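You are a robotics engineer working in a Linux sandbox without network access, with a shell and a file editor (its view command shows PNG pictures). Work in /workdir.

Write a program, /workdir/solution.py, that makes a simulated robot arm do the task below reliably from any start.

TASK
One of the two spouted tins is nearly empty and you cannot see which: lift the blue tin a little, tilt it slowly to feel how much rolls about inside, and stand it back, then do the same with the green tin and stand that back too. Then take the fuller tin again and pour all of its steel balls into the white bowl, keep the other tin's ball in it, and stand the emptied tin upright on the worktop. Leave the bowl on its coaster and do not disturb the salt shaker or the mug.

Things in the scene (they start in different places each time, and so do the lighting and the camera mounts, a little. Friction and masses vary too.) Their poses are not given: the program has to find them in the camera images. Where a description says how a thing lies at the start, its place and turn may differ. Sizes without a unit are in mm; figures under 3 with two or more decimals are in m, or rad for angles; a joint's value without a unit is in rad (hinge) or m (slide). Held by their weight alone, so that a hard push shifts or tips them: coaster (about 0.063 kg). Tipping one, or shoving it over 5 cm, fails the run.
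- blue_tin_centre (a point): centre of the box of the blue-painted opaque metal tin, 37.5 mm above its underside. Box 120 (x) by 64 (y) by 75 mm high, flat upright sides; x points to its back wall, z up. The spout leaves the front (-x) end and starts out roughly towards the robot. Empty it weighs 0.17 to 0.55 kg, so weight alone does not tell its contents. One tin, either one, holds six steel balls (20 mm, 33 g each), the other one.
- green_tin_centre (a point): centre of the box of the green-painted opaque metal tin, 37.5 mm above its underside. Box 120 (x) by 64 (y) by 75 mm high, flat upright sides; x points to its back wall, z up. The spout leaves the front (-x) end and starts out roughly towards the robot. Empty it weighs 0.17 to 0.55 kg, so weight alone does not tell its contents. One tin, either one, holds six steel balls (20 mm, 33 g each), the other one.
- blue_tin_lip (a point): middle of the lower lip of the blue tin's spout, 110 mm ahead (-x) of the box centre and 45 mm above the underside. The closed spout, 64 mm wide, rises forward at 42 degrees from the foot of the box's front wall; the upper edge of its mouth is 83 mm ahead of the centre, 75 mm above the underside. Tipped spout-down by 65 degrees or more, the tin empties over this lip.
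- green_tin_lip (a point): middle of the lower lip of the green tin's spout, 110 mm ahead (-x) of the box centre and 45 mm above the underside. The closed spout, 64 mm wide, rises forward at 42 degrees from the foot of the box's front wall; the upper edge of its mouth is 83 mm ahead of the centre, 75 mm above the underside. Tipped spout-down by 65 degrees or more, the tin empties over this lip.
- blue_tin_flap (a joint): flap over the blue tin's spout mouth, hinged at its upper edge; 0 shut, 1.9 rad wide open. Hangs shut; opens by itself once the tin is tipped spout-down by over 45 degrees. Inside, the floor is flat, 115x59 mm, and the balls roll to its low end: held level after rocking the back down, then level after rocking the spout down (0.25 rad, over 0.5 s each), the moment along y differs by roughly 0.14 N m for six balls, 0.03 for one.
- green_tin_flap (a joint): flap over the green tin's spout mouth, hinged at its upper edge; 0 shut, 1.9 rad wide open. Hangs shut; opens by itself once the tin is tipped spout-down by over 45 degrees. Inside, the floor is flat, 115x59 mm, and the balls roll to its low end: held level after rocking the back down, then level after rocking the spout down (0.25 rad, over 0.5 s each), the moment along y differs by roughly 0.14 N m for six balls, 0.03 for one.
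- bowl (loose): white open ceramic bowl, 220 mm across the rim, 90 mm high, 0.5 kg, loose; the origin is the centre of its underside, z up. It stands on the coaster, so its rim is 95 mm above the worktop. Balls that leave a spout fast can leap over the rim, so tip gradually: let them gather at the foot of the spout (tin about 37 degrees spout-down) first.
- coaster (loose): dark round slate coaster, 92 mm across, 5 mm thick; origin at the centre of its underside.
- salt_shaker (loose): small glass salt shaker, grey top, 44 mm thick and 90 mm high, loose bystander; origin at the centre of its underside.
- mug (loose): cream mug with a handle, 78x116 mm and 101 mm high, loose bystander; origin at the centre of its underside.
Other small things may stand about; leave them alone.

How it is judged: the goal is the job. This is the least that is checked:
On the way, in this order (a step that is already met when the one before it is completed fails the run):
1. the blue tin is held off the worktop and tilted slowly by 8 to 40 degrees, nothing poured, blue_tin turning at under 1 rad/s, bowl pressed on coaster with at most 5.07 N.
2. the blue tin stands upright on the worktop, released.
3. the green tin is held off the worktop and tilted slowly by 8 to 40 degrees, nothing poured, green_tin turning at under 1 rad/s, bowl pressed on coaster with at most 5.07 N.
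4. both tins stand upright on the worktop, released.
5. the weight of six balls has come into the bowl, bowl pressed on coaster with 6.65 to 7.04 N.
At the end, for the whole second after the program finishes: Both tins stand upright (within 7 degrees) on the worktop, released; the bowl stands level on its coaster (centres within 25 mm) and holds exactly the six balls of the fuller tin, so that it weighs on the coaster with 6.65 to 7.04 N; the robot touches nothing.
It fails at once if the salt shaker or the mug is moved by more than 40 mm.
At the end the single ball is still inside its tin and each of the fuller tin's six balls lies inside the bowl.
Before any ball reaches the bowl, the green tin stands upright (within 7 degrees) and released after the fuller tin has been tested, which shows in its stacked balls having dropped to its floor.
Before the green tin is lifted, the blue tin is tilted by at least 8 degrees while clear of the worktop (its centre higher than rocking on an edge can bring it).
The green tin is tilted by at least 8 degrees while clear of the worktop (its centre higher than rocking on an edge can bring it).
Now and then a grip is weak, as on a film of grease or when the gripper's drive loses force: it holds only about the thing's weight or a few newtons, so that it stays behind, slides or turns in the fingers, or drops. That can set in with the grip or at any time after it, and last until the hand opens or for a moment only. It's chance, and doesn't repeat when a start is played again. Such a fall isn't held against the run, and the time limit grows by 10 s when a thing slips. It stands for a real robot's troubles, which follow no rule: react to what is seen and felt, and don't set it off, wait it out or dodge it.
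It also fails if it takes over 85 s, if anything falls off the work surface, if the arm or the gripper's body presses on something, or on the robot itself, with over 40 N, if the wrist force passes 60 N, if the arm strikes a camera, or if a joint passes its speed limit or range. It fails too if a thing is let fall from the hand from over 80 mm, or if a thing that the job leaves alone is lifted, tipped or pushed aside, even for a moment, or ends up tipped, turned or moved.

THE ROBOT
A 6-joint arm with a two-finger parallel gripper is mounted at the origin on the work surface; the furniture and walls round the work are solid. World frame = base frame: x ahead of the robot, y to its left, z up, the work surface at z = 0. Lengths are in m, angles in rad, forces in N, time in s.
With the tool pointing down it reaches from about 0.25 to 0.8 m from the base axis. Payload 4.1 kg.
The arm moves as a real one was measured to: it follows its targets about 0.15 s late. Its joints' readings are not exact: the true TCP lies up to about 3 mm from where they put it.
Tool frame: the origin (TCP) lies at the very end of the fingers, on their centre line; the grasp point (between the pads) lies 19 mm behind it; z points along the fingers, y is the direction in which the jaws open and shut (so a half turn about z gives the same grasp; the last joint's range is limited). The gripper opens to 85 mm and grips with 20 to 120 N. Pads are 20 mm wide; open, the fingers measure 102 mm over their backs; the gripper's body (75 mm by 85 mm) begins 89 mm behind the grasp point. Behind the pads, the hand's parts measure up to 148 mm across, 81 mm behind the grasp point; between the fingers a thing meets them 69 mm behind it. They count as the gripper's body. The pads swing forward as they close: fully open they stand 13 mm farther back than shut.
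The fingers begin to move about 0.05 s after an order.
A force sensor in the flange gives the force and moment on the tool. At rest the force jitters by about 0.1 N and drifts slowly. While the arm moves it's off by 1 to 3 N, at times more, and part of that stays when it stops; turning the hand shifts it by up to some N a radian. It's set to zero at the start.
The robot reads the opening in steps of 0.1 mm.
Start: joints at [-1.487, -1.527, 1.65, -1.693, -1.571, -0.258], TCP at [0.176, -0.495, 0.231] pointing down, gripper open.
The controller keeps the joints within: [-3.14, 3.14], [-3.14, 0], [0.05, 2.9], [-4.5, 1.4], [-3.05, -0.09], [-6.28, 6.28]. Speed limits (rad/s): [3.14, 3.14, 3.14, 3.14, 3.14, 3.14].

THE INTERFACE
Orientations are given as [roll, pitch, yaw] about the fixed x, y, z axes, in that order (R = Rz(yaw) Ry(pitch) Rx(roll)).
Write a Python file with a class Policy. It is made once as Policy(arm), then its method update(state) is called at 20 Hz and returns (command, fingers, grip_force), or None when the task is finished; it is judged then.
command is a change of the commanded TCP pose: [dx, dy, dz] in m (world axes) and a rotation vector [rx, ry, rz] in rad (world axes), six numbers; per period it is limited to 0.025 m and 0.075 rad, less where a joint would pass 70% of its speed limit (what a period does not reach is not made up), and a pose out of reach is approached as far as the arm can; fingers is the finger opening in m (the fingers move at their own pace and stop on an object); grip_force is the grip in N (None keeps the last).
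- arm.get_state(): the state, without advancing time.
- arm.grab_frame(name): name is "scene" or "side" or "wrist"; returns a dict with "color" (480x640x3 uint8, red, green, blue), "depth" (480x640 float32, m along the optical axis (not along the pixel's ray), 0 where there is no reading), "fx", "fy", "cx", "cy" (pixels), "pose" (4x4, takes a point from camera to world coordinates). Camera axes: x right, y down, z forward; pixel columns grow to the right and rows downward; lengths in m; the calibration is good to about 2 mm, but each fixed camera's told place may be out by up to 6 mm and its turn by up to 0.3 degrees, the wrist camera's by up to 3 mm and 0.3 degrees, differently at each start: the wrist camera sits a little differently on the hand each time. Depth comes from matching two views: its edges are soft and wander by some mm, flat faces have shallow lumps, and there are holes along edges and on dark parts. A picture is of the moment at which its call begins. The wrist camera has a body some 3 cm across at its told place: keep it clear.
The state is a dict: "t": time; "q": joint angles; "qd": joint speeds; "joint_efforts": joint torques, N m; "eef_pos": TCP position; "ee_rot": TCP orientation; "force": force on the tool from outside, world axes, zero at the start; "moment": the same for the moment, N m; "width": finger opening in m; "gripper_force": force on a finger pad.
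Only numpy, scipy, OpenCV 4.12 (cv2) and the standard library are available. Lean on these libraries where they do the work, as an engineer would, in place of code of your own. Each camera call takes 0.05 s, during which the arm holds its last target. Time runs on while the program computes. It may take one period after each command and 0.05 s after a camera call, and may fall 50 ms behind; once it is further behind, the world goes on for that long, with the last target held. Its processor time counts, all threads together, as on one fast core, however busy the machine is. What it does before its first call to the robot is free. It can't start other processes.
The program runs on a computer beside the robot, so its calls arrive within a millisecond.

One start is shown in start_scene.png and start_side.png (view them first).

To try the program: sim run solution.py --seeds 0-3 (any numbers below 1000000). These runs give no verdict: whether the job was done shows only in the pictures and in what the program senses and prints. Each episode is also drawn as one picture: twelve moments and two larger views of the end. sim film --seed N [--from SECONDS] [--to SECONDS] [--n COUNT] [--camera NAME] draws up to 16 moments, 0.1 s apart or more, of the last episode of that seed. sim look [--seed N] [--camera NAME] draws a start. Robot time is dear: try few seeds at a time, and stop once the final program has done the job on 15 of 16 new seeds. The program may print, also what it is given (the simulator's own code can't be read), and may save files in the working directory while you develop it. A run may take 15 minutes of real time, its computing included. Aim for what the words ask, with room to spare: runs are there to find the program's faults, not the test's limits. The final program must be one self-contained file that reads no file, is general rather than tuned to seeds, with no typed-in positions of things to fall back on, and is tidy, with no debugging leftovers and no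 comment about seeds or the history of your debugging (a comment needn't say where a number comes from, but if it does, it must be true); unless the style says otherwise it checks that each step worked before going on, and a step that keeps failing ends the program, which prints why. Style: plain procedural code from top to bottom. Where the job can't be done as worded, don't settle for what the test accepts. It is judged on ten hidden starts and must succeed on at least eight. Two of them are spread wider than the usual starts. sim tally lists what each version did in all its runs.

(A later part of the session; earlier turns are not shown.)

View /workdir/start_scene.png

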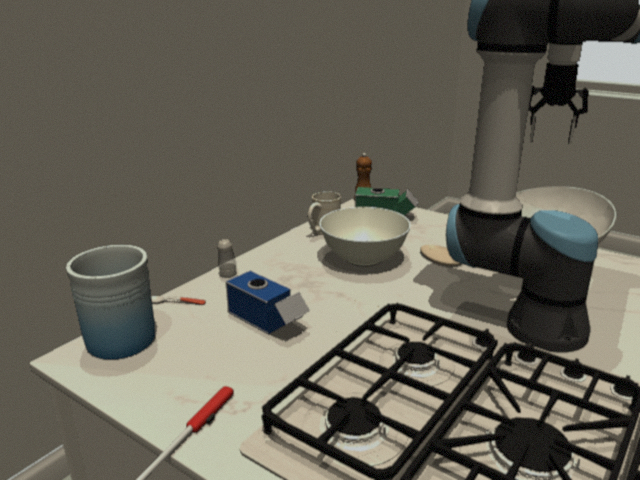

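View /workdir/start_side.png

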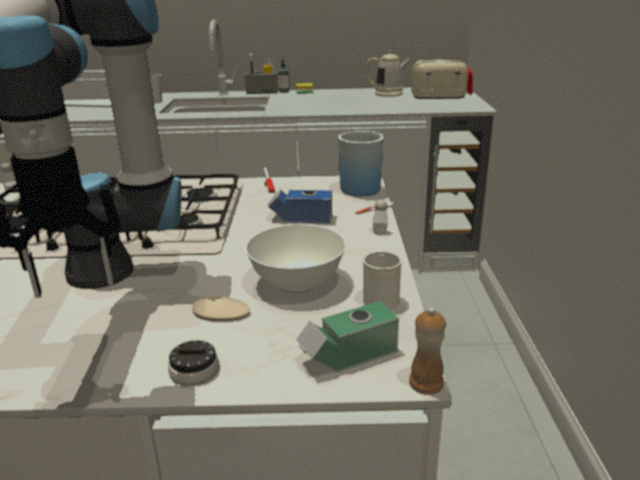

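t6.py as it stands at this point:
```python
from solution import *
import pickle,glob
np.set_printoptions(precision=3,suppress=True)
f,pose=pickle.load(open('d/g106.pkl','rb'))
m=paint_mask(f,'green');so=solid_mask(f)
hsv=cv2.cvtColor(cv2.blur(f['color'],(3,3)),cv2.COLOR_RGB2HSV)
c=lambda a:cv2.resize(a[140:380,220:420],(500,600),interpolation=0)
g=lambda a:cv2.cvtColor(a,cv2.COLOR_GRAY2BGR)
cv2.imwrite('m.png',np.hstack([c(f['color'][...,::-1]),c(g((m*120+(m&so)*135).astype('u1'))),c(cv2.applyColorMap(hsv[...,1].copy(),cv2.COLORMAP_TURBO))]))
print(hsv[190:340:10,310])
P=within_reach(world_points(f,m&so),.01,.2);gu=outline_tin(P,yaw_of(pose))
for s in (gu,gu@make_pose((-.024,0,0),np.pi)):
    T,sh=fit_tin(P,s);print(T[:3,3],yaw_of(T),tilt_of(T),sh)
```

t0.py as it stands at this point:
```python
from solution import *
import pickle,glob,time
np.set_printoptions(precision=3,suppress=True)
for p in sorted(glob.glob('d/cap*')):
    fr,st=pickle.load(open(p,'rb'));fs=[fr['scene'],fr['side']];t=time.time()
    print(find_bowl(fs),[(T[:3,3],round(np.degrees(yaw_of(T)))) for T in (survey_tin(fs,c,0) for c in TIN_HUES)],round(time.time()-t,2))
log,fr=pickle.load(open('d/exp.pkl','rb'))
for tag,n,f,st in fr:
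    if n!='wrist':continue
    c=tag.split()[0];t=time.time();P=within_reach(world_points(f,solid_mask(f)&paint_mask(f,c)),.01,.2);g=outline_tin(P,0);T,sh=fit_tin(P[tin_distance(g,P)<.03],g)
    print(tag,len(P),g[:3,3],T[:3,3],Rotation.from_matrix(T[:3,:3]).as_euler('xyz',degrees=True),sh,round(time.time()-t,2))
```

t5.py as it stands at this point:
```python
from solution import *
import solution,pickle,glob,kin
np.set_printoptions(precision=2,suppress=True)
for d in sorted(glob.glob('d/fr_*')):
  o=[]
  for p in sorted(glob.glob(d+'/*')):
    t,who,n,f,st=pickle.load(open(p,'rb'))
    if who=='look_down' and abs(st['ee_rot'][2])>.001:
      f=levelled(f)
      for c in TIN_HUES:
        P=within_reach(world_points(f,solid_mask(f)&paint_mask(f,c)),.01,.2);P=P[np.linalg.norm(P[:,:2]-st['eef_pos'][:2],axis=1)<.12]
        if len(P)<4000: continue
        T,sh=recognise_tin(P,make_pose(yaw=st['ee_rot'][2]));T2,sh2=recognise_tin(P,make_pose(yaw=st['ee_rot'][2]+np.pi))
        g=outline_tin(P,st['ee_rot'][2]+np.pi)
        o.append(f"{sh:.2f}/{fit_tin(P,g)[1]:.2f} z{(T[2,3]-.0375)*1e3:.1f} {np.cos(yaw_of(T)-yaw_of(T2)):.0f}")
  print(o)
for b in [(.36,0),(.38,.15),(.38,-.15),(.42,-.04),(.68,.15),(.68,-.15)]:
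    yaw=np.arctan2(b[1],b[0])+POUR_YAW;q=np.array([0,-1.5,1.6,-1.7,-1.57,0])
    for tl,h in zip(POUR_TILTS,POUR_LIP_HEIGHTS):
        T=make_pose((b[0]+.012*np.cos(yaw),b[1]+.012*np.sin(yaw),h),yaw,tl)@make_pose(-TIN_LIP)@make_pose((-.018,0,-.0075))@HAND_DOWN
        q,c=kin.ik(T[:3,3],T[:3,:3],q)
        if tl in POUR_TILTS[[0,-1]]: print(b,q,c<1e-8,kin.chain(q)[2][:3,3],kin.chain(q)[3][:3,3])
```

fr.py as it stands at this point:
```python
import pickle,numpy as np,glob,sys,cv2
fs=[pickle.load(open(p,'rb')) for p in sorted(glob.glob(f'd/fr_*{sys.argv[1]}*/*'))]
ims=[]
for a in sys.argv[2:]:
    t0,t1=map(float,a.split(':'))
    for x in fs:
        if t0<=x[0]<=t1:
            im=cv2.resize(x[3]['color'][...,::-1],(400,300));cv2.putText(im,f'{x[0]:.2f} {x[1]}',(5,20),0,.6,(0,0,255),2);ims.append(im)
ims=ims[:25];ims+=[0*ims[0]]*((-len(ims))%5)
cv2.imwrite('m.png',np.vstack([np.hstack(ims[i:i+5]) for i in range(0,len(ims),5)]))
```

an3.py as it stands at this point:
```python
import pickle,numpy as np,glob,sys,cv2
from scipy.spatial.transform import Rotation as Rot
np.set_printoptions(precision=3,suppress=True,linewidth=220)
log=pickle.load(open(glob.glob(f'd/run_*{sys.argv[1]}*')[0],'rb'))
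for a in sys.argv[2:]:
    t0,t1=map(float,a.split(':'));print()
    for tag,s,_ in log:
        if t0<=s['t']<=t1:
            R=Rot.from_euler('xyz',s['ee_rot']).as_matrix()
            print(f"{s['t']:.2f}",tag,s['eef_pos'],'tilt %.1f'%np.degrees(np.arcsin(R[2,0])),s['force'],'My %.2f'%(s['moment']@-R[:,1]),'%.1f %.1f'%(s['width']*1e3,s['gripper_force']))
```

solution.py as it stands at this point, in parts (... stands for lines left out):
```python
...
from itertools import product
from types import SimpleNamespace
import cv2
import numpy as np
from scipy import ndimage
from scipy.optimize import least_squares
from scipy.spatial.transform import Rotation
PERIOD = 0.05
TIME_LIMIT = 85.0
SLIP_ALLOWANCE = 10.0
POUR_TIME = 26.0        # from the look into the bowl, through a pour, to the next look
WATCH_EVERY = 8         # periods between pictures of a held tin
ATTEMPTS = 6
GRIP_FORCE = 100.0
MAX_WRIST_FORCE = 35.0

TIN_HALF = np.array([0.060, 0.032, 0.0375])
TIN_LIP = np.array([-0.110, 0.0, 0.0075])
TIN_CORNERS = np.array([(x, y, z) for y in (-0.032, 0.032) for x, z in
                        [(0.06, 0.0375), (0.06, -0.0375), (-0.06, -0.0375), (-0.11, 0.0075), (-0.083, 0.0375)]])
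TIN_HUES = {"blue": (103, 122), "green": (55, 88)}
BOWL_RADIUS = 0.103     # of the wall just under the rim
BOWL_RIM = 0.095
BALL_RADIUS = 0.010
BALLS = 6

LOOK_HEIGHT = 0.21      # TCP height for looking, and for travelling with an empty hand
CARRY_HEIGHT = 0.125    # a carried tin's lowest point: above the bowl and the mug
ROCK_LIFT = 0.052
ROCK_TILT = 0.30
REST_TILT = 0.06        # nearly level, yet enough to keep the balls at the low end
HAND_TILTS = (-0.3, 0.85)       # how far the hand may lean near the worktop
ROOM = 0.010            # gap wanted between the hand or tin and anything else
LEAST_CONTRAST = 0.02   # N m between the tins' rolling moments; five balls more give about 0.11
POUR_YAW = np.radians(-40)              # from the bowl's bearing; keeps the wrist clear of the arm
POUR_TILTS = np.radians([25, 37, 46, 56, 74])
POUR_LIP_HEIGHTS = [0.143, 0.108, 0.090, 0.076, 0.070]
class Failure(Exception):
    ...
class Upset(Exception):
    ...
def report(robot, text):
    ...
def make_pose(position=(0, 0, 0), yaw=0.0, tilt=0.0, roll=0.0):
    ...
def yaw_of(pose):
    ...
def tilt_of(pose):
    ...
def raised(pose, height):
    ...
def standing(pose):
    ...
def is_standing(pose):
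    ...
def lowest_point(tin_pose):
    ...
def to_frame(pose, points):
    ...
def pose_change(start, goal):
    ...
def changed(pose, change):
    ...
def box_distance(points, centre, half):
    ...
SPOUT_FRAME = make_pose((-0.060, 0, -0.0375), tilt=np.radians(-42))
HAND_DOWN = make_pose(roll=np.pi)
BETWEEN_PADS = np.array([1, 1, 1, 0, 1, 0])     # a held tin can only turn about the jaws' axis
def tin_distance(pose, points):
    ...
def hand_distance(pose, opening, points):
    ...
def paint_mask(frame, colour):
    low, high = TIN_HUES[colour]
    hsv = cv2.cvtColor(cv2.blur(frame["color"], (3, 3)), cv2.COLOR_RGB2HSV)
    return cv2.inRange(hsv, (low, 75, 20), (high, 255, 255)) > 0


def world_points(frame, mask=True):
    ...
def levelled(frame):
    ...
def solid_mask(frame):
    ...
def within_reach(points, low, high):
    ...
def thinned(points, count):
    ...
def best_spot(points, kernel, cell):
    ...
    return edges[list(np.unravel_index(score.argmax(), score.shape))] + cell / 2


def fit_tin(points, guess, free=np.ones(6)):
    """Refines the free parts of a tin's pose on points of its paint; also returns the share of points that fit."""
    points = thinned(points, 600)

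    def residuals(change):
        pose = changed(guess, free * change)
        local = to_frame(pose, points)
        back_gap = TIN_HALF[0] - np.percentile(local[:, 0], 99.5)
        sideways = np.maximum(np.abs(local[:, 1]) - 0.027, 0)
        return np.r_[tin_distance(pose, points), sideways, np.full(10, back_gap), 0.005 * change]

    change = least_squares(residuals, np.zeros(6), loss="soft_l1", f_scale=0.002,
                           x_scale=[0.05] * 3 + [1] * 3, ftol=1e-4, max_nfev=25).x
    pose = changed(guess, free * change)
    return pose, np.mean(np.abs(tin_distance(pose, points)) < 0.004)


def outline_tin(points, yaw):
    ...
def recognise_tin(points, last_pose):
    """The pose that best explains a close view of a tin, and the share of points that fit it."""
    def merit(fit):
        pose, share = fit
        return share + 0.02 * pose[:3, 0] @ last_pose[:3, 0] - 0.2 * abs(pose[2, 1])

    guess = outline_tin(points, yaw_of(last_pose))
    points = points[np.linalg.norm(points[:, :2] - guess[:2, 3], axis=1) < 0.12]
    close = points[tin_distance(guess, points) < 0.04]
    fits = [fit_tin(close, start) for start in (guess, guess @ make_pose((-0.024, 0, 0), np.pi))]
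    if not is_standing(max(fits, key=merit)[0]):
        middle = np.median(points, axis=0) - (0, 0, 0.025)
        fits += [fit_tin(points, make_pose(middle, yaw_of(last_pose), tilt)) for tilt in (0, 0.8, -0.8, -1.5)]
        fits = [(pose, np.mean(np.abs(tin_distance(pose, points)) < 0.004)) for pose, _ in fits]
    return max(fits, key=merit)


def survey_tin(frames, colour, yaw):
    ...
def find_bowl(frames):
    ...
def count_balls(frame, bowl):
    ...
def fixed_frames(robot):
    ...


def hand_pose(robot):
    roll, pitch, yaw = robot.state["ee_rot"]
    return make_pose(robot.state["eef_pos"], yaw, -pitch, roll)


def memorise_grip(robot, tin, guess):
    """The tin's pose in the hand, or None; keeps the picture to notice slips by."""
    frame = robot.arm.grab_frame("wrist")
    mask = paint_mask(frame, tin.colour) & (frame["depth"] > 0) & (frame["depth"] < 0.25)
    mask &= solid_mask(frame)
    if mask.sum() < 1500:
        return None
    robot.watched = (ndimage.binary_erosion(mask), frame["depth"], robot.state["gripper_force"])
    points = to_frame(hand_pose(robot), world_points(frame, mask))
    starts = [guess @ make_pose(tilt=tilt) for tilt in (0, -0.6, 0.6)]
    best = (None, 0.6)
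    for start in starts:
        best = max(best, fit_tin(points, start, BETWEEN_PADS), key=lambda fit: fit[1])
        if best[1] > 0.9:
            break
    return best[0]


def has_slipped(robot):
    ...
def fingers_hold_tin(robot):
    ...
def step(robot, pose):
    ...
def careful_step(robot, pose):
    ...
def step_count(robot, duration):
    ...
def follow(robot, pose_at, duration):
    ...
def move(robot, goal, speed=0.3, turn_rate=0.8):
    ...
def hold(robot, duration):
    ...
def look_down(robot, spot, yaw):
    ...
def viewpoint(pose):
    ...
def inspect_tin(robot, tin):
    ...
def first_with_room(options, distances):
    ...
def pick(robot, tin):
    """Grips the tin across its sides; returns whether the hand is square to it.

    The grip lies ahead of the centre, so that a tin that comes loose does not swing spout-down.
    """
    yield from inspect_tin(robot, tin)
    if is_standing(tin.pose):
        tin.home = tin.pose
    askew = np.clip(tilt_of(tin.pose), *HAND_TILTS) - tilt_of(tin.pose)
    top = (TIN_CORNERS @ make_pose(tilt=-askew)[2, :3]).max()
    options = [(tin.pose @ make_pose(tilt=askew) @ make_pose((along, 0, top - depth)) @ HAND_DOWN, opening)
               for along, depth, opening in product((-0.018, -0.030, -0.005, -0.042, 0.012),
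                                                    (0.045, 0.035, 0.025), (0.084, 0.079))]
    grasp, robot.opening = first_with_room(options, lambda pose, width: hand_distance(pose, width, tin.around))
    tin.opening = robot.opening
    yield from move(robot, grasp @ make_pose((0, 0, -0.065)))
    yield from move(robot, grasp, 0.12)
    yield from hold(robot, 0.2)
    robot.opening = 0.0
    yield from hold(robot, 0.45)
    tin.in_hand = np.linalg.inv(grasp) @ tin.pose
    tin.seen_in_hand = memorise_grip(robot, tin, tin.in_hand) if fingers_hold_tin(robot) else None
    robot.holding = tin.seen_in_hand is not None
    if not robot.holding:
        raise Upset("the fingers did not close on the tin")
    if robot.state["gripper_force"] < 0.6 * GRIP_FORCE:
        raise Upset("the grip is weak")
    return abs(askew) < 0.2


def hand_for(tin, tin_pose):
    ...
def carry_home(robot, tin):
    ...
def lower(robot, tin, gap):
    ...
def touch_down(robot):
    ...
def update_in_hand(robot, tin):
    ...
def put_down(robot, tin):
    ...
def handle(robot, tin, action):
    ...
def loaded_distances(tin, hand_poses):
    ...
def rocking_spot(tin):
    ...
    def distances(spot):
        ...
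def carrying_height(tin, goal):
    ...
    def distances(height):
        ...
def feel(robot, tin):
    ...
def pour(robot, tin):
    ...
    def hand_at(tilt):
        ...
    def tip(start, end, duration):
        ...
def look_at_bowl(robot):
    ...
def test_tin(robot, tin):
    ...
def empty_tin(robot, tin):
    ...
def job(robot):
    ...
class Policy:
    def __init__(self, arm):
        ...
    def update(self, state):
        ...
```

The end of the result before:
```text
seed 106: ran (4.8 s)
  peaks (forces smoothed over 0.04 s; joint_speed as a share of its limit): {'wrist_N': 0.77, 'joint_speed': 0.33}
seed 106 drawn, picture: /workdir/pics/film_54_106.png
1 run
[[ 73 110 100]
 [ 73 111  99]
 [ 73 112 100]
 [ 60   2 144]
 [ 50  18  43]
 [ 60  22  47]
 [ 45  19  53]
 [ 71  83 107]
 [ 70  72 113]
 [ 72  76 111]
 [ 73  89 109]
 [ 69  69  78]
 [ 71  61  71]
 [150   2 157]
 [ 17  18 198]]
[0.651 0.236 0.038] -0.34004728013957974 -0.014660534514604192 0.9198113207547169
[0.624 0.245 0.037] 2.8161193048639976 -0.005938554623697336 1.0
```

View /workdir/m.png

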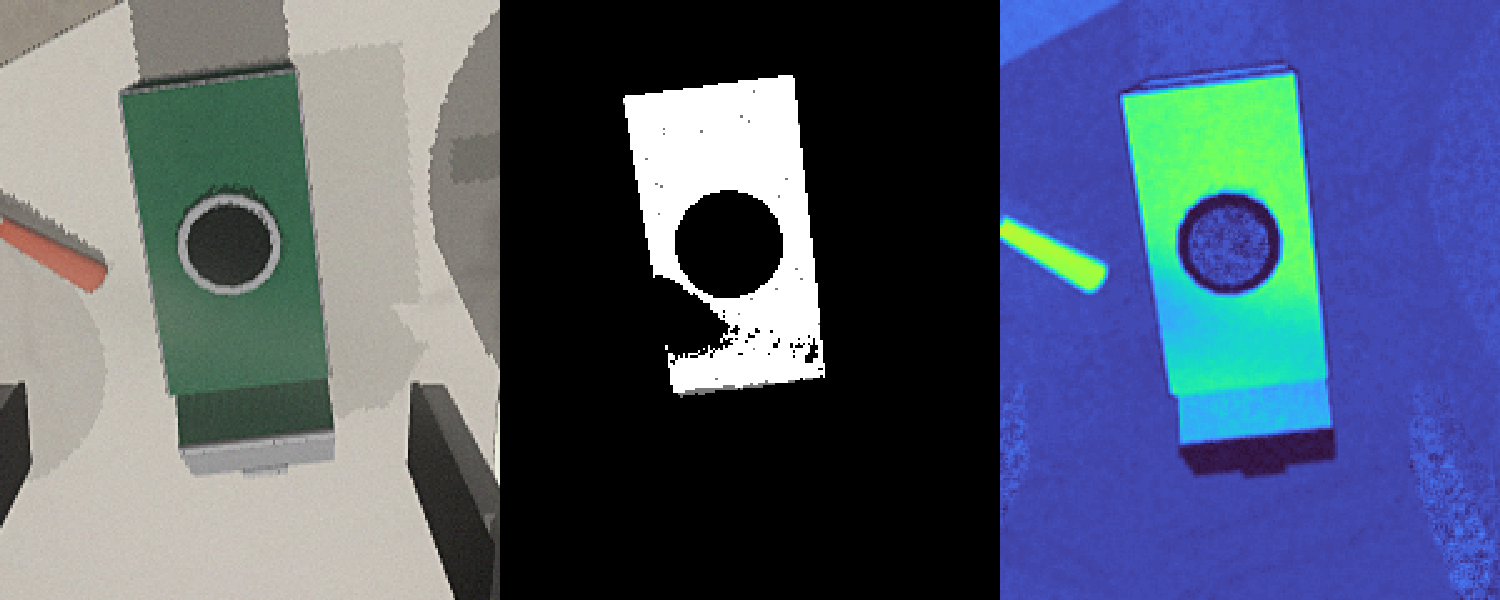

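```bash
cd /workdir; python3 - <<'E'
s=open('solution.py').read()
def rep(a,b):
    global s
    assert a in s,a
    s=s.replace(a,b)
def block(a,b,new):
    global s
    i=s.index(a);j=s.index(b,i);s=s[:i]+new+s[j:]
rep('TIN_HUES = {"blue": (103, 122), "green": (55, 88)}','TIN_PAINTS = {"blue": (103, 122, 60), "green": (55, 88, 42)}     # hue from, hue to, least saturation')
rep("low, high = TIN_HUES[colour]","low, high, saturation = TIN_PAINTS[colour]");rep("(low, 75, 20)","(low, saturation, 20)")
block("    def residuals(change):","    change = least_squares",'''    def back_gap(local):
        return TIN_HALF[0] - 0.003 - np.percentile(local[:, 0], 98)

    def residuals(change):
        pose = changed(guess, free * change)
        local = to_frame(pose, points)
        sideways = np.maximum(np.abs(local[:, 1]) - 0.027, 0)
        return np.r_[tin_distance(pose, points), sideways, np.full(10, back_gap(local)), 0.005 * change]

    guess = guess @ make_pose((-back_gap(to_frame(guess, points)), 0, 0))
''')
rep("guess @ make_pose((-0.024, 0, 0), np.pi)","guess @ make_pose(yaw=np.pi)")
rep("share + 0.02 * pose","share + 0.04 * pose")
open('solution.py','w').write(s)
E
sed -i 's/TIN_HUES/TIN_PAINTS/' t0.py t5.py; python3 t6.py | tail -2; python3 t0.py | cut -c1-150; python3 t5.py | head -4
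cat > t7.py <<'E'
from solution import *
import solution,pickle,glob
np.set_printoptions(precision=3,suppress=True)
# stray paint share, and behaviour when the spout / part of the top is lost from the mask
for d in sorted(glob.glob('d/fr_*')):
  o=[]
  for p in sorted(glob.glob(d+'/*')):
    t,who,n,f,st=pickle.load(open(p,'rb'))
    if who=='look_down' and abs(st['ee_rot'][2])>.001:
      f=levelled(f)
      for c in TIN_PAINTS:
        A=within_reach(world_points(f,solid_mask(f)&paint_mask(f,c)),.01,.2);P=A[np.linalg.norm(A[:,:2]-st['eef_pos'][:2],axis=1)<.16]
        if (np.linalg.norm(P[:,:2]-st['eef_pos'][:2],axis=1)<.08).sum()<3000: continue
        T,sh=recognise_tin(P,make_pose(yaw=st['ee_rot'][2]));L=to_frame(T,P)
        T2,_=recognise_tin(P[(L[:,0]>-.058)&~((L[:,0]<0)&(L[:,1]>0))],T)
        o.append(f"{(tin_distance(T,A)>.01).sum()}|t{tilt_of(T):.2f}|{np.linalg.norm(T2[:3,3]-T[:3,3])*1e3:.0f}mm,{np.degrees(yaw_of(T2)-yaw_of(T)):.0f}")
  print(o)
n=[]
for p in sorted(glob.glob('d/cap*')):
    fr,st=pickle.load(open(p,'rb'));fs=[fr['scene'],fr['side']]
    for c in TIN_PAINTS:
        P=within_reach(np.vstack([world_points(f,paint_mask(f,c)) for f in fs]),.01,.2);T=survey_tin(fs,c,0);k=tin_distance(T,P)>.05;n.append((c[0],int((~k).sum()),int(k.sum())))
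print(n)
E
python3 t7.py
```

```text
[0.625 0.246 0.037] -0.33618984463141666 0.0067057483333537015 1.0
[0.611 0.251 0.037] 2.8025002122826788 -0.017301520139462737 0.8497652582159625
[0.614 0.077] [(array([ 0.531, -0.212,  0.034]), 28), (array([0.461, 0.443, 0.034]), 1)] 0.09
[0.508 0.023] [(array([0.52 , 0.355, 0.041]), -15), (array([ 0.524, -0.242,  0.04 ]), -1)] 0.06
[0.465 0.098] [(array([0.631, 0.195, 0.041]), -44), (array([ 0.476, -0.345,  0.04 ]), -30)] 0.06
[0.594 0.037] [(array([ 0.585, -0.289,  0.036]), -20), (array([0.414, 0.244, 0.039]), -38)] 0.05
[0.495 0.019] [(array([ 0.49 , -0.353,  0.039]), -2), (array([0.453, 0.289, 0.041]), -14)] 0.06
[ 0.596 -0.103] [(array([ 0.56 , -0.401,  0.033]), -13), (array([0.527, 0.308, 0.036]), 13)] 0.06
[0.587 0.005] [(array([ 0.487, -0.33 ,  0.038]), -28), (array([0.571, 0.252, 0.034]), 0)] 0.07
[ 0.423 -0.049] [(array([0.57 , 0.264, 0.036]), -21), (array([ 0.501, -0.272,  0.036]), 24)] 0.06
[0.467 0.057] [(array([0.48 , 0.434, 0.033]), -20), (array([ 0.47 , -0.226,  0.035]), -7)] 0.08
[0.606 0.108] [(array([ 0.558, -0.383,  0.033]), 24), (array([0.501, 0.322, 0.036]), 9)] 0.07
[0.493 0.036] [(array([0.633, 0.173, 0.039]), -40), (array([ 0.539, -0.396,  0.039]), -28)] 0.06
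[0.518 0.028] [(array([0.445, 0.384, 0.035]), -12), (array([ 0.515, -0.165,  0.034]), 16)] 0.06
[0.484 0.052] [(array([ 0.501, -0.353,  0.041]), 10), (array([0.459, 0.315, 0.038]), 4)] 0.06
[ 0.532 -0.074] [(array([0.546, 0.293, 0.039]), -19), (array([ 0.514, -0.331,  0.037]), -10)] 0.06
[0.555 0.047] [(array([0.591, 0.23 , 0.042]), -19), (array([ 0.526, -0.373,  0.039]), -16)] 0.06
[0.544 0.057] [(array([ 0.604, -0.184,  0.036]), 24), (array([0.502, 0.368, 0.037]), 27)] 0.06
[ 0.467 -0.026] [(array([0.499, 0.259, 0.042]), -16), (array([ 0.463, -0.377,  0.039]), -29)] 0.06
[0.451 0.063] [(array([ 0.582, -0.27 ,  0.037]), -21), (array([0.431, 0.438, 0.035]), 27)] 0.06
blue go 8223 [ 0.569 -0.372  0.041] [ 0.562 -0.373  0.04 ] [-0.051  0.209 22.983] 1.0 0.02
blue go 15181 [ 0.572 -0.371  0.041] [ 0.562 -0.373  0.04 ] [-0.135  0.141 23.355] 1.0 0.02
blue down 26146 [ 0.593 -0.362  0.041] [ 0.563 -0.373  0.04 ] [ 0.003  0.235 24.6  ] 1.0 0.02
blue grip 25292 [ 0.594 -0.362  0.04 ] [ 0.563 -0.372  0.04 ] [-0.076  0.308 22.349] 1.0 0.03
blue lift 25242 [ 0.594 -0.362  0.074] [ 0.563 -0.372  0.073] [ 0.107  0.155 21.428] 1.0 0.02
blue hold6 25259 [ 0.594 -0.362  0.074] [ 0.563 -0.372  0.073] [-0.034  0.336 21.816] 1.0 0.02
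green go 7614 [0.511 0.313 0.041] [0.507 0.312 0.04 ] [-0.138 -0.117 10.969] 0.9984251968503937 0.02
green go 14855 [0.519 0.313 0.041] [0.508 0.312 0.04 ] [-0.086 -0.124 10.452] 1.0 0.02
green down 25945 [0.541 0.317 0.04 ] [0.509 0.313 0.04 ] [-0.048 -0.147  9.833] 1.0 0.02
green grip 25169 [0.542 0.318 0.04 ] [0.509 0.313 0.04 ] [-0.252 -0.077 10.722] 1.0 0.02
green lift 25154 [0.541 0.318 0.074] [0.508 0.314 0.073] [ 0.031 -0.057 10.329] 1.0 0.02
green hold6 25200 [0.541 0.318 0.074] [0.508 0.314 0.073] [-0.08   0.04  10.774] 1.0 0.02
['1.00/0.84 z-1.1 1', '1.00/0.84 z-0.8 1', '1.00/0.84 z0.5 1', '1.00/0.83 z0.5 1', '1.00/0.84 z0.6 1', '1.00/0.84 z0.6 1', '1.00/0.83 z0.6 1', '1.00/0.84 z0.5 1', '1.00/0.83 z0.6 1', '1.00/0.83 z0.6 1', '1.00/0.85 z0.6 1', '1.00/0.83 z0.6 1']
['1.00/0.84 z-0.6 1', '1.00/0.84 z-0.4 1', '1.00/0.84 z0.7 1', '1.00/0.84 z0.7 1', '1.00/0.84 z0.6 1', '1.00/0.84 z-0.7 1', '1.00/0.85 z-0.8 1', '1.00/0.84 z-0.8 1']
['1.00/0.83 z-0.1 1', '1.00/0.99 z-0.2 -1', '1.00/0.84 z-0.1 1', '1.00/0.85 z-0.2 1', '1.00/0.84 z-0.1 1', '1.00/0.84 z0.1 1', '1.00/0.84 z0.0 1', '1.00/0.84 z0.1 1', '1.00/0.85 z0.0 1']
['1.00/0.85 z0.1 1', '1.00/0.84 z0.1 1', '1.00/0.86 z-0.0 1', '1.00/0.85 z-0.0 1', '1.00/0.84 z0.2 1', '1.00/0.61 z50.1 -1', '1.00/0.40 z50.3 1', '1.00/0.39 z50.3 -1', '1.00/0.84 z0.1 1']
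['847|t0.00|2mm,3', '1569|t0.00|3mm,4', '0|t-0.00|2mm,4', '0|t0.00|2mm,3', '0|t0.00|3mm,4', '0|t-0.00|2mm,2', '0|t0.00|3mm,4', '0|t0.00|2mm,3', '0|t0.00|2mm,3', '0|t0.00|2mm,3', '0|t0.00|2mm,3', '0|t-0.00|2mm,3']
['645|t0.00|2mm,3', '1097|t0.01|2mm,3', '0|t0.00|2mm,1', '0|t0.00|2mm,2', '0|t0.00|2mm,3', '0|t0.00|2mm,3', '0|t0.00|2mm,3', '0|t0.00|2mm,3']
['1135|t0.00|2mm,3', '1462|t0.00|2mm,2', '1463|t0.00|2mm,4', '1397|t0.00|2mm,3', '1282|t0.00|3mm,3', '0|t-0.00|2mm,2', '0|t0.00|2mm,3', '0|t-0.00|2mm,3', '0|t-0.00|2mm,3']
['0|t0.00|1mm,1', '0|t0.00|2mm,2', '8|t0.00|1mm,2', '4|t0.01|1mm,1', '0|t0.00|2mm,3', '0|t0.84|1mm,0', '0|t0.84|1mm,1', '0|t0.84|0mm,0', '0|t0.00|2mm,3']
[('b', 4309, 9), ('g', 4240, 9), ('b', 3124, 15), ('g', 2834, 17), ('b', 2229, 212), ('g', 4592, 5), ('b', 4072, 301), ('g', 2994, 8), ('b', 5309, 325), ('g', 3393, 4), ('b', 5174, 101), ('g', 2581, 5), ('b', 4847, 90), ('g', 2637, 11), ('b', 3015, 0), ('g', 3455, 6), ('b', 3251, 144), ('g', 4265, 10), ('b', 4997, 119), ('g', 3498, 23), ('b', 2249, 84), ('g', 5117, 3), ('b', 3832, 207), ('g', 3442, 44), ('b', 5305, 25), ('g', 3154, 4), ('b', 3313, 76), ('g', 4572, 32), ('b', 1862, 865), ('g', 4973, 12), ('b', 2586, 269), ('g', 3970, 2), ('b', 1898, 0), ('g', 3735, 3), ('b', 4322, 277), ('g', 4013, 2)]
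```

```bash
cd /workdir; python3 - <<'E'
s=open('solution.py').read()
a="""        return TIN_HALF[0] - 0.003 - np.percentile(local[:, 0], 98)
"""
assert a in s
s=s.replace(a,"""        upper = local[local[:, 2] >= np.median(local[:, 2]) - 0.006]
        return TIN_HALF[0] - 0.003 - np.percentile(upper[:, 0], 98)
""")
open('solution.py','w').write(s)
E
cat > t8.py <<'E'
from solution import *
import solution,pickle,glob
np.set_printoptions(precision=3,suppress=True)
for d in sorted(glob.glob('d/fr_*')):
  for p in sorted(glob.glob(d+'/*')):
    t,who,n,f,st=pickle.load(open(p,'rb'))
    if who=='look_down' and abs(st['ee_rot'][2])>.001:
        f=levelled(f)
        A=within_reach(world_points(f,solid_mask(f)&paint_mask(f,'blue')),.01,.2);P=A[np.linalg.norm(A[:,:2]-st['eef_pos'][:2],axis=1)<.12]
        if (np.linalg.norm(P[:,:2]-st['eef_pos'][:2],axis=1)<.08).sum()<3000: continue
        T,sh=recognise_tin(P,make_pose(yaw=st['ee_rot'][2]));S=A[tin_distance(T,A)>.02]
        if tilt_of(T)>.3: print('tilted',T[:3,3],tilt_of(T),yaw_of(T),sh)
        if len(S)>300:
            L=to_frame(T,S);L[:,:2]-=L[:,:2].mean(0);L=L[:,[1,0,2]];L[:,0]+=.072-np.percentile(L[:,0],5);S2=L@T[:3,:3].T+T[:3,3]
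            T2,sh2=recognise_tin(np.vstack([P,S2]),T);print(len(S),np.percentile(S[:,2],[5,50,95]),'err mm',(T2[:3,3]-T[:3,3])*1e3,np.degrees(yaw_of(T2)-yaw_of(T)).round(1),round(sh2,2))
E
python3 t8.py; python3 t6.py | tail -2; python3 t0.py | tail -12
```

```text
847 [0.017 0.042 0.083] err mm [ 8.745 -6.268  0.092] 0.9 0.83
1569 [0.018 0.053 0.093] err mm [ 21.723 -15.158   0.58 ] -1.6 0.77
645 [0.013 0.035 0.075] err mm [ 4.331 -1.831 -0.089] 0.9 0.93
1097 [0.015 0.04  0.091] err mm [15.171 -8.641  0.358] -2.8 0.79
1135 [0.017 0.05  0.099] err mm [14.758 -3.683  0.319] -0.3 0.8
1462 [0.015 0.044 0.098] err mm [17.654 -4.734  0.21 ] -3.0 0.8
1463 [0.014 0.047 0.098] err mm [15.685 -4.492  0.391] -0.4 0.79
1397 [0.016 0.048 0.099] err mm [15.473 -4.646  0.466] -0.7 0.79
1282 [0.015 0.048 0.099] err mm [15.473 -3.407  0.278] -1.1 0.8
tilted [ 0.627 -0.143  0.088] 0.8351293524236396 -0.8717356222789682 1.0
tilted [ 0.627 -0.143  0.088] 0.8381412282818195 -0.8685658628442322 1.0
tilted [ 0.628 -0.142  0.088] 0.8382627441311554 -0.8713111714544517 1.0
[0.625 0.246 0.037] -0.3354110527092588 0.006766340760846192 1.0
[0.611 0.251 0.037] 2.8024170802004873 -0.017460765406278327 0.8497652582159625
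blue go 8223 [ 0.569 -0.372  0.041] [ 0.562 -0.373  0.04 ] [-0.051  0.209 22.981] 1.0 0.02
blue go 15181 [ 0.572 -0.371  0.041] [ 0.562 -0.373  0.04 ] [-0.136  0.142 23.328] 1.0 0.02
blue down 26146 [ 0.593 -0.362  0.041] [ 0.563 -0.373  0.04 ] [ 0.003  0.235 24.572] 1.0 0.02
blue grip 25292 [ 0.594 -0.362  0.04 ] [ 0.563 -0.372  0.04 ] [-0.076  0.308 22.324] 1.0 0.02
blue lift 25242 [ 0.594 -0.362  0.074] [ 0.563 -0.372  0.073] [ 0.107  0.155 21.465] 1.0 0.03
blue hold6 25259 [ 0.594 -0.362  0.074] [ 0.563 -0.372  0.073] [-0.033  0.336 21.863] 1.0 0.02
green go 7614 [0.511 0.313 0.041] [0.508 0.312 0.04 ] [-0.134 -0.128 11.052] 0.9984251968503937 0.02
green go 14855 [0.519 0.313 0.041] [0.508 0.312 0.04 ] [-0.091 -0.129 10.39 ] 1.0 0.02
green down 25945 [0.541 0.317 0.04 ] [0.509 0.313 0.04 ] [-0.048 -0.147  9.833] 1.0 0.03
green grip 25169 [0.542 0.318 0.04 ] [0.509 0.313 0.04 ] [-0.251 -0.077 10.708] 1.0 0.02
green lift 25154 [0.541 0.318 0.074] [0.508 0.314 0.073] [ 0.031 -0.057 10.328] 1.0 0.02
green hold6 25200 [0.541 0.318 0.074] [0.508 0.314 0.073] [-0.08   0.04  10.777] 1.0 0.02
```

```bash
cd /workdir; python3 - <<'E'
s=open('solution.py').read()
a=s.index("        upper = local[local[:, 2] >=");b=s.index("    def residuals")
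s=s[:a]+'''        """Judged a little inside the top face's back edge, so that a like-coloured neighbour does not count."""
        top_face = local[np.abs(local[:, 2] - np.percentile(local[:, 2], 75, method="nearest")) < 0.004]
        return TIN_HALF[0] - 0.0075 - np.percentile(top_face[:, 0], 94)

'''+s[b:]
open('solution.py','w').write(s)
E
python3 t8.py; python3 t6.py | tail -2; python3 t0.py | tail -12; python3 t5.py | head -4; python3 t7.py | head -4
cat > t9.py <<'E'
from solution import *
import pickle,glob
np.set_printoptions(precision=4,suppress=True)
for d in sorted(glob.glob('d/fr_*')):
  for p in sorted(glob.glob(d+'/*')):
    t,who,n,f,st=pickle.load(open(p,'rb'))
    if who=='memorise_grip':
      for c in TIN_PAINTS:
        r=SimpleNamespace(arm=SimpleNamespace(grab_frame=lambda n:f),state=st)
        T=memorise_grip(r,SimpleNamespace(colour=c),np.linalg.inv(make_pose((-.018,0,-.0075))@HAND_DOWN))
        if T is not None: print(d[-4:],round(t,1),c,T[:3,3]*1e3,round(np.degrees(tilt_of(HAND_DOWN@T)),1))
E
python3 t9.py
```

```text
847 [0.017 0.042 0.083] err mm [ 8.374 -5.912  0.096] 1.3 0.82
1569 [0.018 0.053 0.093] err mm [ 16.522 -11.595   0.524] -2.0 0.77
645 [0.013 0.035 0.075] err mm [ 4.291 -1.809 -0.073] 1.1 0.93
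1097 [0.015 0.04  0.091] err mm [13.083 -7.637  0.312] -2.8 0.8
1135 [0.017 0.05  0.099] err mm [12.232 -3.225  0.245] -0.2 0.81
1462 [0.015 0.044 0.098] err mm [16.009 -4.309  0.215] -2.7 0.82
1463 [0.014 0.047 0.098] err mm [13.847 -4.042  0.362] -0.9 0.79
1397 [0.016 0.048 0.099] err mm [13.455 -4.179  0.391] -0.8 0.81
1282 [0.015 0.048 0.099] err mm [13.726 -2.958  0.26 ] -1.1 0.81
tilted [ 0.627 -0.143  0.088] 0.8319840375811632 -0.8718434039833501 1.0
tilted [ 0.627 -0.143  0.088] 0.8376300198322472 -0.870721654349065 1.0
tilted [ 0.628 -0.143  0.088] 0.8378721966825633 -0.8698275217827296 1.0
[0.625 0.246 0.037] -0.3391787158428721 0.00740195720312607 1.0
[0.614 0.25  0.037] 2.803527430267129 -0.010084101802629645 0.8607198748043818
blue go 8223 [ 0.569 -0.372  0.041] [ 0.562 -0.373  0.04 ] [-0.053  0.183 22.972] 1.0 0.02
blue go 15181 [ 0.572 -0.371  0.041] [ 0.562 -0.373  0.04 ] [-0.132  0.104 23.511] 1.0 0.02
blue down 26146 [ 0.593 -0.362  0.041] [ 0.564 -0.372  0.04 ] [ 0.003  0.236 24.608] 1.0 0.03
blue grip 25292 [ 0.594 -0.362  0.04 ] [ 0.564 -0.371  0.04 ] [-0.076  0.309 22.348] 1.0 0.03
blue lift 25242 [ 0.594 -0.362  0.074] [ 0.564 -0.371  0.073] [ 0.107  0.157 21.421] 1.0 0.03
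blue hold6 25259 [ 0.594 -0.362  0.074] [ 0.564 -0.371  0.073] [-0.034  0.337 21.837] 1.0 0.03
green go 7614 [0.511 0.313 0.041] [0.508 0.312 0.04 ] [-0.137 -0.147 10.848] 0.9984251968503937 0.02
green go 14855 [0.519 0.313 0.041] [0.508 0.312 0.04 ] [-0.091 -0.17  10.387] 1.0 0.03
green down 25945 [0.541 0.317 0.04 ] [0.51  0.313 0.04 ] [-0.049 -0.146  9.913] 1.0 0.03
green grip 25169 [0.542 0.318 0.04 ] [0.51  0.313 0.04 ] [-0.251 -0.076 10.728] 1.0 0.03
green lift 25154 [0.541 0.318 0.074] [0.51  0.314 0.073] [ 0.031 -0.056 10.323] 1.0 0.02
green hold6 25200 [0.541 0.318 0.074] [0.509 0.314 0.073] [-0.08   0.042 10.778] 1.0 0.03
['1.00/0.85 z-1.1 1', '1.00/0.86 z-0.8 1', '1.00/0.86 z0.5 1', '1.00/0.86 z0.5 1', '1.00/0.87 z0.6 1', '1.00/0.86 z0.6 1', '1.00/0.87 z0.6 1', '1.00/0.86 z0.5 1', '1.00/0.86 z0.6 1', '1.00/0.85 z0.6 1', '1.00/0.85 z0.6 1', '1.00/0.86 z0.6 1']
['1.00/0.86 z-0.6 1', '1.00/0.86 z-0.4 1', '1.00/0.86 z0.7 1', '1.00/0.86 z0.7 1', '1.00/0.86 z0.6 1', '1.00/0.86 z-0.7 1', '1.00/0.85 z-0.8 1', '1.00/0.86 z-0.8 1']
['1.00/0.86 z-0.1 1', '1.00/1.00 z-0.2 -1', '1.00/0.85 z-0.1 1', '1.00/0.85 z-0.2 1', '1.00/0.85 z-0.1 1', '1.00/0.85 z0.0 1', '1.00/0.86 z0.0 1', '1.00/0.86 z0.1 1', '1.00/0.86 z-0.0 1']
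['1.00/0.87 z0.1 1', '1.00/0.87 z0.1 1', '1.00/0.87 z-0.0 1', '1.00/0.87 z-0.1 1', '1.00/0.86 z0.1 1', '1.00/0.97 z50.1 -1', '1.00/0.88 z50.3 1', '1.00/0.88 z50.3 1', '1.00/0.86 z0.1 1']
['847|t0.01|3mm,3', '1569|t0.00|3mm,3', '0|t0.00|3mm,4', '0|t0.00|3mm,3', '0|t0.00|4mm,4', '0|t0.00|3mm,2', '0|t0.00|3mm,4', '0|t0.00|3mm,2', '0|t0.00|3mm,2', '0|t0.00|3mm,3', '0|t0.00|3mm,2', '0|t0.00|3mm,2']
['645|t0.00|3mm,3', '1097|t0.01|3mm,3', '0|t0.00|3mm,2', '0|t0.00|3mm,2', '0|t0.00|3mm,2', '0|t0.00|3mm,3', '0|t0.00|3mm,1', '0|t0.00|3mm,2']
['1135|t0.00|3mm,2', '1462|t0.00|3mm,2', '1463|t0.00|3mm,3', '1397|t0.00|3mm,3', '1282|t0.01|3mm,3', '0|t-0.00|3mm,2', '0|t0.00|3mm,3', '0|t-0.00|3mm,2', '0|t-0.00|3mm,3']
['0|t0.00|2mm,1', '0|t0.00|3mm,2', '8|t0.01|3mm,2', '4|t0.01|3mm,2', '0|t0.00|3mm,2', '0|t0.83|1mm,0', '0|t0.84|0mm,0', '0|t0.84|0mm,1', '0|t0.00|3mm,3']
2276 6.0 blue [18.7067 -2.5392 -6.3017] 0.1
2276 23.6 green [19.8741  0.1005 -5.9925] -0.1
2276 24.0 green [19.7424  1.104  -0.1194] 0.1
2276 29.8 green [19.8104  0.654  -6.0721] -0.1
2276 30.1 green [20.0484  0.5369 -6.0901] 0.0
2276 34.8 green [19.5419  0.574  -6.071 ] -0.1
2276 49.1 green [19.4772  0.9101 -6.0745] -0.0
2276 50.2 green [58.8026  6.2515 33.1607] -0.8
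2276 56.0 green [19.8416  0.0928 -6.0662] -0.1
2266 5.9 blue [18.9953 -0.7033 -6.7883] 0.1
2266 23.6 green [19.8653  0.0781 -6.7321] 0.0
2266 37.9 green [19.5363 -0.0069 -6.7764] 0.0
2266 46.6 green [19.2982 -0.426  -6.5491] 0.1
2270 5.9 blue [42.2654  0.4553 11.1829] -0.1
2270 10.6 blue [ 50.3036   1.0351 -34.2163] -26.2
2270 16.8 blue [42.5363  0.379  -9.2142] 0.1
2270 34.8 green [20.112   0.2407 -9.363 ] -0.2
2270 49.1 green [19.9192  0.7493 -9.344 ] -0.2
2271 4.7 blue [19.4029 -0.0911 -8.0306] -0.1
2271 22.2 green [19.2321 -0.1667 -7.344 ] 0.2
2271 39.1 blue [19.6589  0.1236 -8.0459] -0.1
2271 51.5 blue [18.8342  0.5212 -6.7412] -0.2
```

```bash
cd /workdir; sed -i 's/np.zeros(6), loss="soft_l1", f_scale=0.002,/np.zeros(6), loss="cauchy", f_scale=0.002,/' solution.py; python3 t8.py; python3 t6.py | tail -2; python3 t0.py | tail -12;python3 t5.py | head -4; python3 t9.py | grep -E "2270|50.2|24.0"; python3 fr.py 2270 9.5:14; python3 an3.py 2270 10.3:11
```

View /workdir/m.png

```text
847 [0.017 0.042 0.083] err mm [ 0.042 -1.174 -0.051] 1.1 0.91
1569 [0.018 0.053 0.093] err mm [ 0.963 -1.233 -0.018] -0.5 0.87
645 [0.013 0.035 0.075] err mm [ 0.668 -0.097 -0.012] 0.8 0.94
1097 [0.015 0.04  0.091] err mm [ 0.47  -0.43  -0.026] -1.1 0.89
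1135 [0.017 0.05  0.099] err mm [ 1.08  -0.141 -0.021] 0.3 0.88
1462 [0.015 0.044 0.098] err mm [13.052 -3.754  0.059] 0.2 0.83
1463 [0.014 0.047 0.098] err mm [ 1.534 -0.5   -0.025] 0.7 0.84
1397 [0.016 0.048 0.099] err mm [ 1.675 -1.171 -0.003] 0.0 0.85
1282 [0.015 0.048 0.099] err mm [ 1.307  0.506 -0.087] 0.2 0.86
tilted [ 0.628 -0.143  0.088] 0.8340295379823109 -0.8726524628155882 1.0
tilted [ 0.627 -0.143  0.088] 0.8383618152926083 -0.8711453065004622 1.0
tilted [ 0.628 -0.142  0.088] 0.838700484332469 -0.869942168148157 1.0
[0.625 0.246 0.037] -0.3436139996313677 0.007371759792102141 1.0
[0.62  0.248 0.037] 2.815471509899042 -0.007452349801983776 0.8716744913928013
blue go 8223 [ 0.569 -0.372  0.041] [ 0.562 -0.373  0.04 ] [-0.038  0.197 23.023] 1.0 0.02
blue go 15181 [ 0.572 -0.371  0.041] [ 0.562 -0.373  0.04 ] [-0.125  0.113 23.663] 1.0 0.03
blue down 26146 [ 0.593 -0.362  0.041] [ 0.565 -0.372  0.04 ] [-0.01   0.237 25.072] 1.0 0.03
blue grip 25292 [ 0.594 -0.362  0.04 ] [ 0.565 -0.371  0.04 ] [-0.084  0.301 22.206] 1.0 0.03
blue lift 25242 [ 0.594 -0.362  0.074] [ 0.564 -0.371  0.073] [ 0.098  0.159 21.501] 1.0 0.03
blue hold6 25259 [ 0.594 -0.362  0.074] [ 0.564 -0.371  0.073] [-0.036  0.332 21.48 ] 1.0 0.03
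green go 7614 [0.511 0.313 0.041] [0.508 0.312 0.04 ] [-0.126 -0.145 10.944] 0.9984251968503937 0.02
green go 14855 [0.519 0.313 0.041] [0.508 0.312 0.04 ] [-0.072 -0.155 10.39 ] 1.0 0.02
green down 25945 [0.541 0.317 0.04 ] [0.51  0.313 0.04 ] [-0.051 -0.147  9.131] 1.0 0.02
green grip 25169 [0.542 0.318 0.04 ] [0.51  0.314 0.04 ] [-0.257 -0.079 10.614] 1.0 0.03
green lift 25154 [0.541 0.318 0.074] [0.51  0.314 0.073] [ 0.029 -0.058 10.224] 1.0 0.02
green hold6 25200 [0.541 0.318 0.074] [0.509 0.314 0.073] [-0.073  0.038 10.741] 1.0 0.03
['1.00/0.87 z-1.1 1', '1.00/0.87 z-0.8 1', '1.00/0.86 z0.5 1', '1.00/0.87 z0.5 1', '1.00/0.88 z0.6 1', '1.00/0.87 z0.6 1', '1.00/0.87 z0.6 1', '1.00/0.86 z0.5 1', '1.00/0.87 z0.6 1', '1.00/0.87 z0.6 1', '1.00/0.87 z0.6 1', '1.00/0.86 z0.6 1']
['1.00/0.86 z-0.6 1', '1.00/0.87 z-0.4 1', '1.00/0.87 z0.7 1', '1.00/0.86 z0.7 1', '1.00/0.87 z0.6 1', '1.00/0.86 z-0.7 1', '1.00/0.87 z-0.8 1', '1.00/0.87 z-0.8 1']
['1.00/0.87 z-0.1 1', '1.00/0.99 z-0.2 -1', '1.00/0.86 z-0.1 1', '1.00/0.87 z-0.2 1', '1.00/0.86 z-0.1 1', '1.00/0.86 z0.0 1', '1.00/0.86 z0.0 1', '1.00/0.87 z0.1 1', '1.00/0.86 z-0.0 1']
['1.00/0.87 z0.1 1', '1.00/0.87 z0.1 1', '1.00/0.87 z-0.0 1', '1.00/0.87 z-0.1 1', '1.00/0.87 z0.1 1', '1.00/0.97 z50.1 -1', '1.00/0.88 z50.3 -1', '1.00/0.88 z50.3 -1', '1.00/0.86 z0.1 1']
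2276 24.0 green [19.6058  1.1505 -0.1227] 0.1
2276 50.2 green [58.7761  6.3979 33.1806] -0.8
2270 5.9 blue [42.0187  0.3694 11.1703] -0.1
2270 10.6 blue [ 57.4512   1.0652 -31.1383] -27.5
2270 16.8 blue [42.3215  0.2351 -9.2247] 0.1
2270 34.8 green [20.0414  0.3393 -9.3633] -0.2
2270 49.1 green [20.2089  0.7726 -9.339 ] -0.2

10.30 test_tin/feel/move [0.548 0.222 0.104] tilt -3.4 [-4.063 -0.29  -0.992] My 0.14 63.7 109.0
10.40 test_tin/feel/move [0.548 0.222 0.104] tilt -3.0 [-4.801 -0.34  -1.746] My 0.12 63.7 109.0
10.45 test_tin/feel/move [0.548 0.222 0.104] tilt -3.1 [-4.487 -0.086 -2.074] My 0.05 63.7 109.0
10.50 test_tin/feel/move [0.548 0.222 0.104] tilt -3.2 [-3.692 -0.165 -2.047] My -0.08 63.7 109.0
10.55 test_tin/feel/move [0.548 0.222 0.104] tilt -3.3 [-3.737 -0.173 -2.003] My -0.06 63.7 109.0
10.60 test_tin/put_down [0.548 0.222 0.104] tilt -3.4 [-3.9   -0.24  -1.892] My -0.05 63.7 109.0
10.70 test_tin/put_down [0.548 0.222 0.104] tilt -3.4 [-3.987 -0.087 -1.884] My -0.06 63.7 109.0
10.75 test_tin/put_down [0.548 0.222 0.104] tilt -3.4 [-4.287 -0.643  0.757] My 0.02 69.7 0.0
10.80 test_tin/put_down [0.548 0.222 0.104] tilt -3.4 [-4.415 -0.281  0.808] My 0.02 77.2 0.0
10.85 test_tin/put_down [0.548 0.222 0.104] tilt -3.4 [-4.187 -0.288  0.688] My 0.01 79.0 0.0
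10.90 test_tin/put_down [0.548 0.222 0.104] tilt -3.4 [-4.086 -0.446  0.639] My 0.02 79.0 0.0
10.95 test_tin/put_down [0.548 0.222 0.104] tilt -3.4 [-4.212 -0.221  0.495] My 0.02 79.0 0.0
11.00 test_tin/put_down [0.548 0.222 0.104] tilt -3.4 [-4.198 -0.509  0.828] My 0.01 79.0 0.0
```

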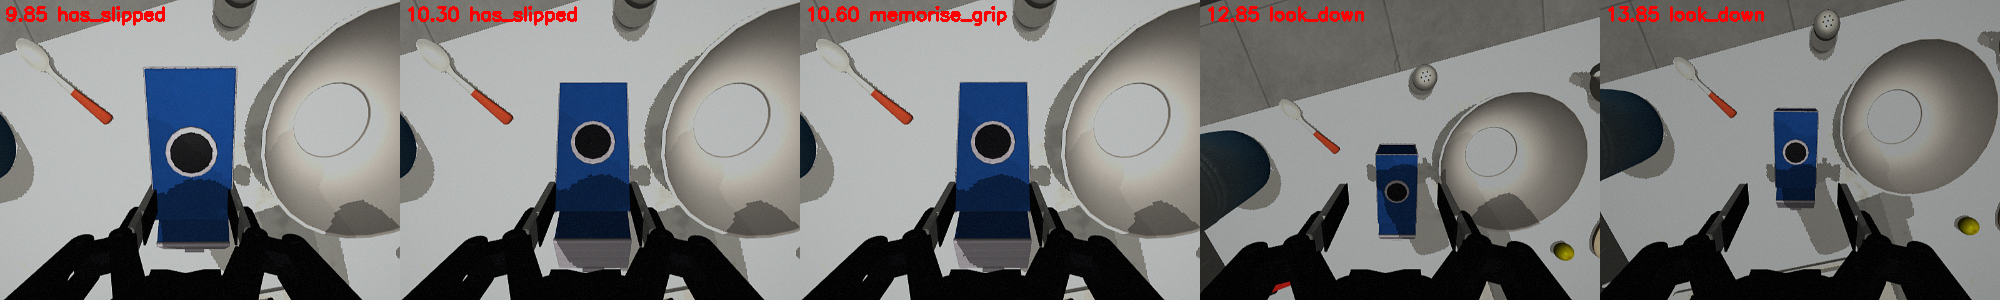

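```bash
cd /workdir; python3 - <<'E'
s=open('solution.py').read()
a="""    guess = guess @ make_pose((-back_gap(to_frame(guess, points)), 0, 0))
"""
assert a in s
s=s.replace(a,"""    seen = to_frame(guess, points)      # start with the top face and its back edge on the points
    guess = guess @ make_pose((-back_gap(seen), 0, np.percentile(seen[:, 2], 75) - TIN_HALF[2]))
""")
open('solution.py','w').write(s)
E
python3 t8.py; python3 t6.py | tail -2; python3 t5.py | head -4; python3 t9.py;  python3 t7.py | head -4
```

```text
847 [0.017 0.042 0.083] err mm [ 0.04  -1.175 -0.051] 1.1 0.91
1569 [0.018 0.053 0.093] err mm [ 0.963 -1.233 -0.018] -0.5 0.87
645 [0.013 0.035 0.075] err mm [ 0.669 -0.097 -0.012] 0.8 0.94
1097 [0.015 0.04  0.091] err mm [ 0.485 -0.474 -0.026] -1.0 0.89
1135 [0.017 0.05  0.099] err mm [ 1.073 -0.132 -0.018] 0.3 0.88
1462 [0.015 0.044 0.098] err mm [13.065 -3.753  0.059] 0.3 0.83
1463 [0.014 0.047 0.098] err mm [ 1.55  -0.503 -0.028] 0.7 0.84
1397 [0.016 0.048 0.099] err mm [ 1.67  -1.2   -0.003] -0.0 0.85
1282 [0.015 0.048 0.099] err mm [ 1.306  0.515 -0.086] 0.2 0.86
tilted [ 0.628 -0.143  0.088] 0.8355649111714545 -0.8721478173215345 1.0
tilted [ 0.627 -0.143  0.088] 0.8383589396303771 -0.8711550888987063 1.0
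tilted [ 0.628 -0.142  0.088] 0.8385938257641562 -0.8699064730838356 1.0
[0.625 0.246 0.037] -0.34362005910404153 0.007371728821641602 1.0
[0.62  0.248 0.037] 2.8158075126230218 -0.007469133450752697 0.8701095461658842
['1.00/0.87 z-1.1 1', '1.00/0.87 z-0.8 1', '1.00/0.86 z0.5 1', '1.00/0.87 z0.5 1', '1.00/0.88 z0.6 1', '1.00/0.87 z0.6 1', '1.00/0.87 z0.6 1', '1.00/0.86 z0.5 1', '1.00/0.87 z0.6 1', '1.00/0.87 z0.6 1', '1.00/0.87 z0.6 1', '1.00/0.86 z0.6 1']
['1.00/0.86 z-0.6 1', '1.00/0.87 z-0.4 1', '1.00/0.87 z0.7 1', '1.00/0.86 z0.7 1', '1.00/0.87 z0.6 1', '1.00/0.86 z-0.7 1', '1.00/0.87 z-0.8 1', '1.00/0.87 z-0.8 1']
['1.00/0.87 z-0.1 1', '1.00/0.99 z-0.2 -1', '1.00/0.86 z-0.1 1', '1.00/0.87 z-0.2 1', '1.00/0.86 z-0.1 1', '1.00/0.86 z0.0 1', '1.00/0.86 z0.0 1', '1.00/0.87 z0.1 1', '1.00/0.86 z-0.0 1']
['1.00/0.87 z0.1 1', '1.00/0.87 z0.1 1', '1.00/0.87 z-0.0 1', '1.00/0.87 z-0.1 1', '1.00/0.87 z0.1 1', '1.00/0.97 z50.0 -1', '1.00/0.88 z50.3 -1', '1.00/0.88 z50.3 -1', '1.00/0.86 z0.1 1']
2276 6.0 blue [19.3064  0.5245 -6.3015] 0.1
2276 23.6 green [19.3808  0.0892 -6.007 ] -0.2
2276 24.0 green [19.6015  1.1498 -0.1229] 0.1
2276 29.8 green [19.8094  0.868  -6.0647] -0.1
2276 30.1 green [19.9633  0.5683 -6.0904] 0.0
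2276 34.8 green [19.2493  0.7356 -6.0709] -0.2
2276 49.1 green [19.2123  1.1547 -6.079 ] -0.1
2276 50.2 green [ 57.8129   6.576  108.1705] -0.7
2276 56.0 green [19.6149  0.0113 -6.0619] -0.1
2266 5.9 blue [18.8291 -0.8656 -6.7854] 0.1
2266 23.6 green [19.5989  0.1057 -6.7349] 0.0
2266 37.9 green [19.2307 -0.1257 -6.777 ] 0.0
2266 46.6 green [19.1776 -0.6176 -6.5486] 0.1
2270 5.9 blue [42.0186  0.3634 11.1703] -0.1
2270 10.6 blue [25.0647  0.9154 36.4582] -27.7
2270 16.8 blue [42.3214  0.2347 -9.2247] 0.1
2270 34.8 green [20.0417  0.3383 -9.3633] -0.2
2270 49.1 green [20.2101  0.7432 -9.3398] -0.2
2271 4.7 blue [19.475  -0.1045 -7.7366] 0.0
2271 22.2 green [19.2531 -0.244  -7.3379] 0.2
2271 39.1 blue [19.8232  0.2295 -7.7554] -0.0
2271 51.5 blue [18.7282  0.2626 -6.5711] -0.2
['847|t0.00|3mm,3', '1569|t0.00|4mm,3', '0|t0.00|3mm,4', '0|t0.00|3mm,3', '0|t0.00|4mm,5', '0|t0.00|3mm,5', '0|t0.00|4mm,4', '0|t0.00|3mm,3', '0|t0.00|3mm,2', '0|t0.00|3mm,3', '0|t0.00|3mm,3', '0|t0.00|3mm,3']
['645|t0.00|4mm,4', '1097|t0.01|4mm,3', '0|t0.00|3mm,1', '0|t0.00|3mm,2', '0|t0.00|3mm,4', '0|t0.00|3mm,4', '0|t0.00|3mm,2', '0|t0.00|3mm,3']
['1135|t0.00|3mm,3', '1462|t0.00|3mm,3', '1463|t0.00|3mm,4', '1397|t0.00|4mm,3', '1282|t0.00|4mm,5', '0|t-0.00|3mm,2', '0|t0.00|3mm,5', '0|t-0.00|3mm,3', '0|t-0.00|3mm,4']
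['0|t0.00|3mm,2', '0|t0.00|4mm,3', '8|t0.01|3mm,3', '4|t0.01|3mm,2', '0|t0.00|3mm,3', '0|t0.84|1mm,0', '0|t0.84|1mm,0', '0|t0.84|0mm,0', '0|t0.00|4mm,4']
```

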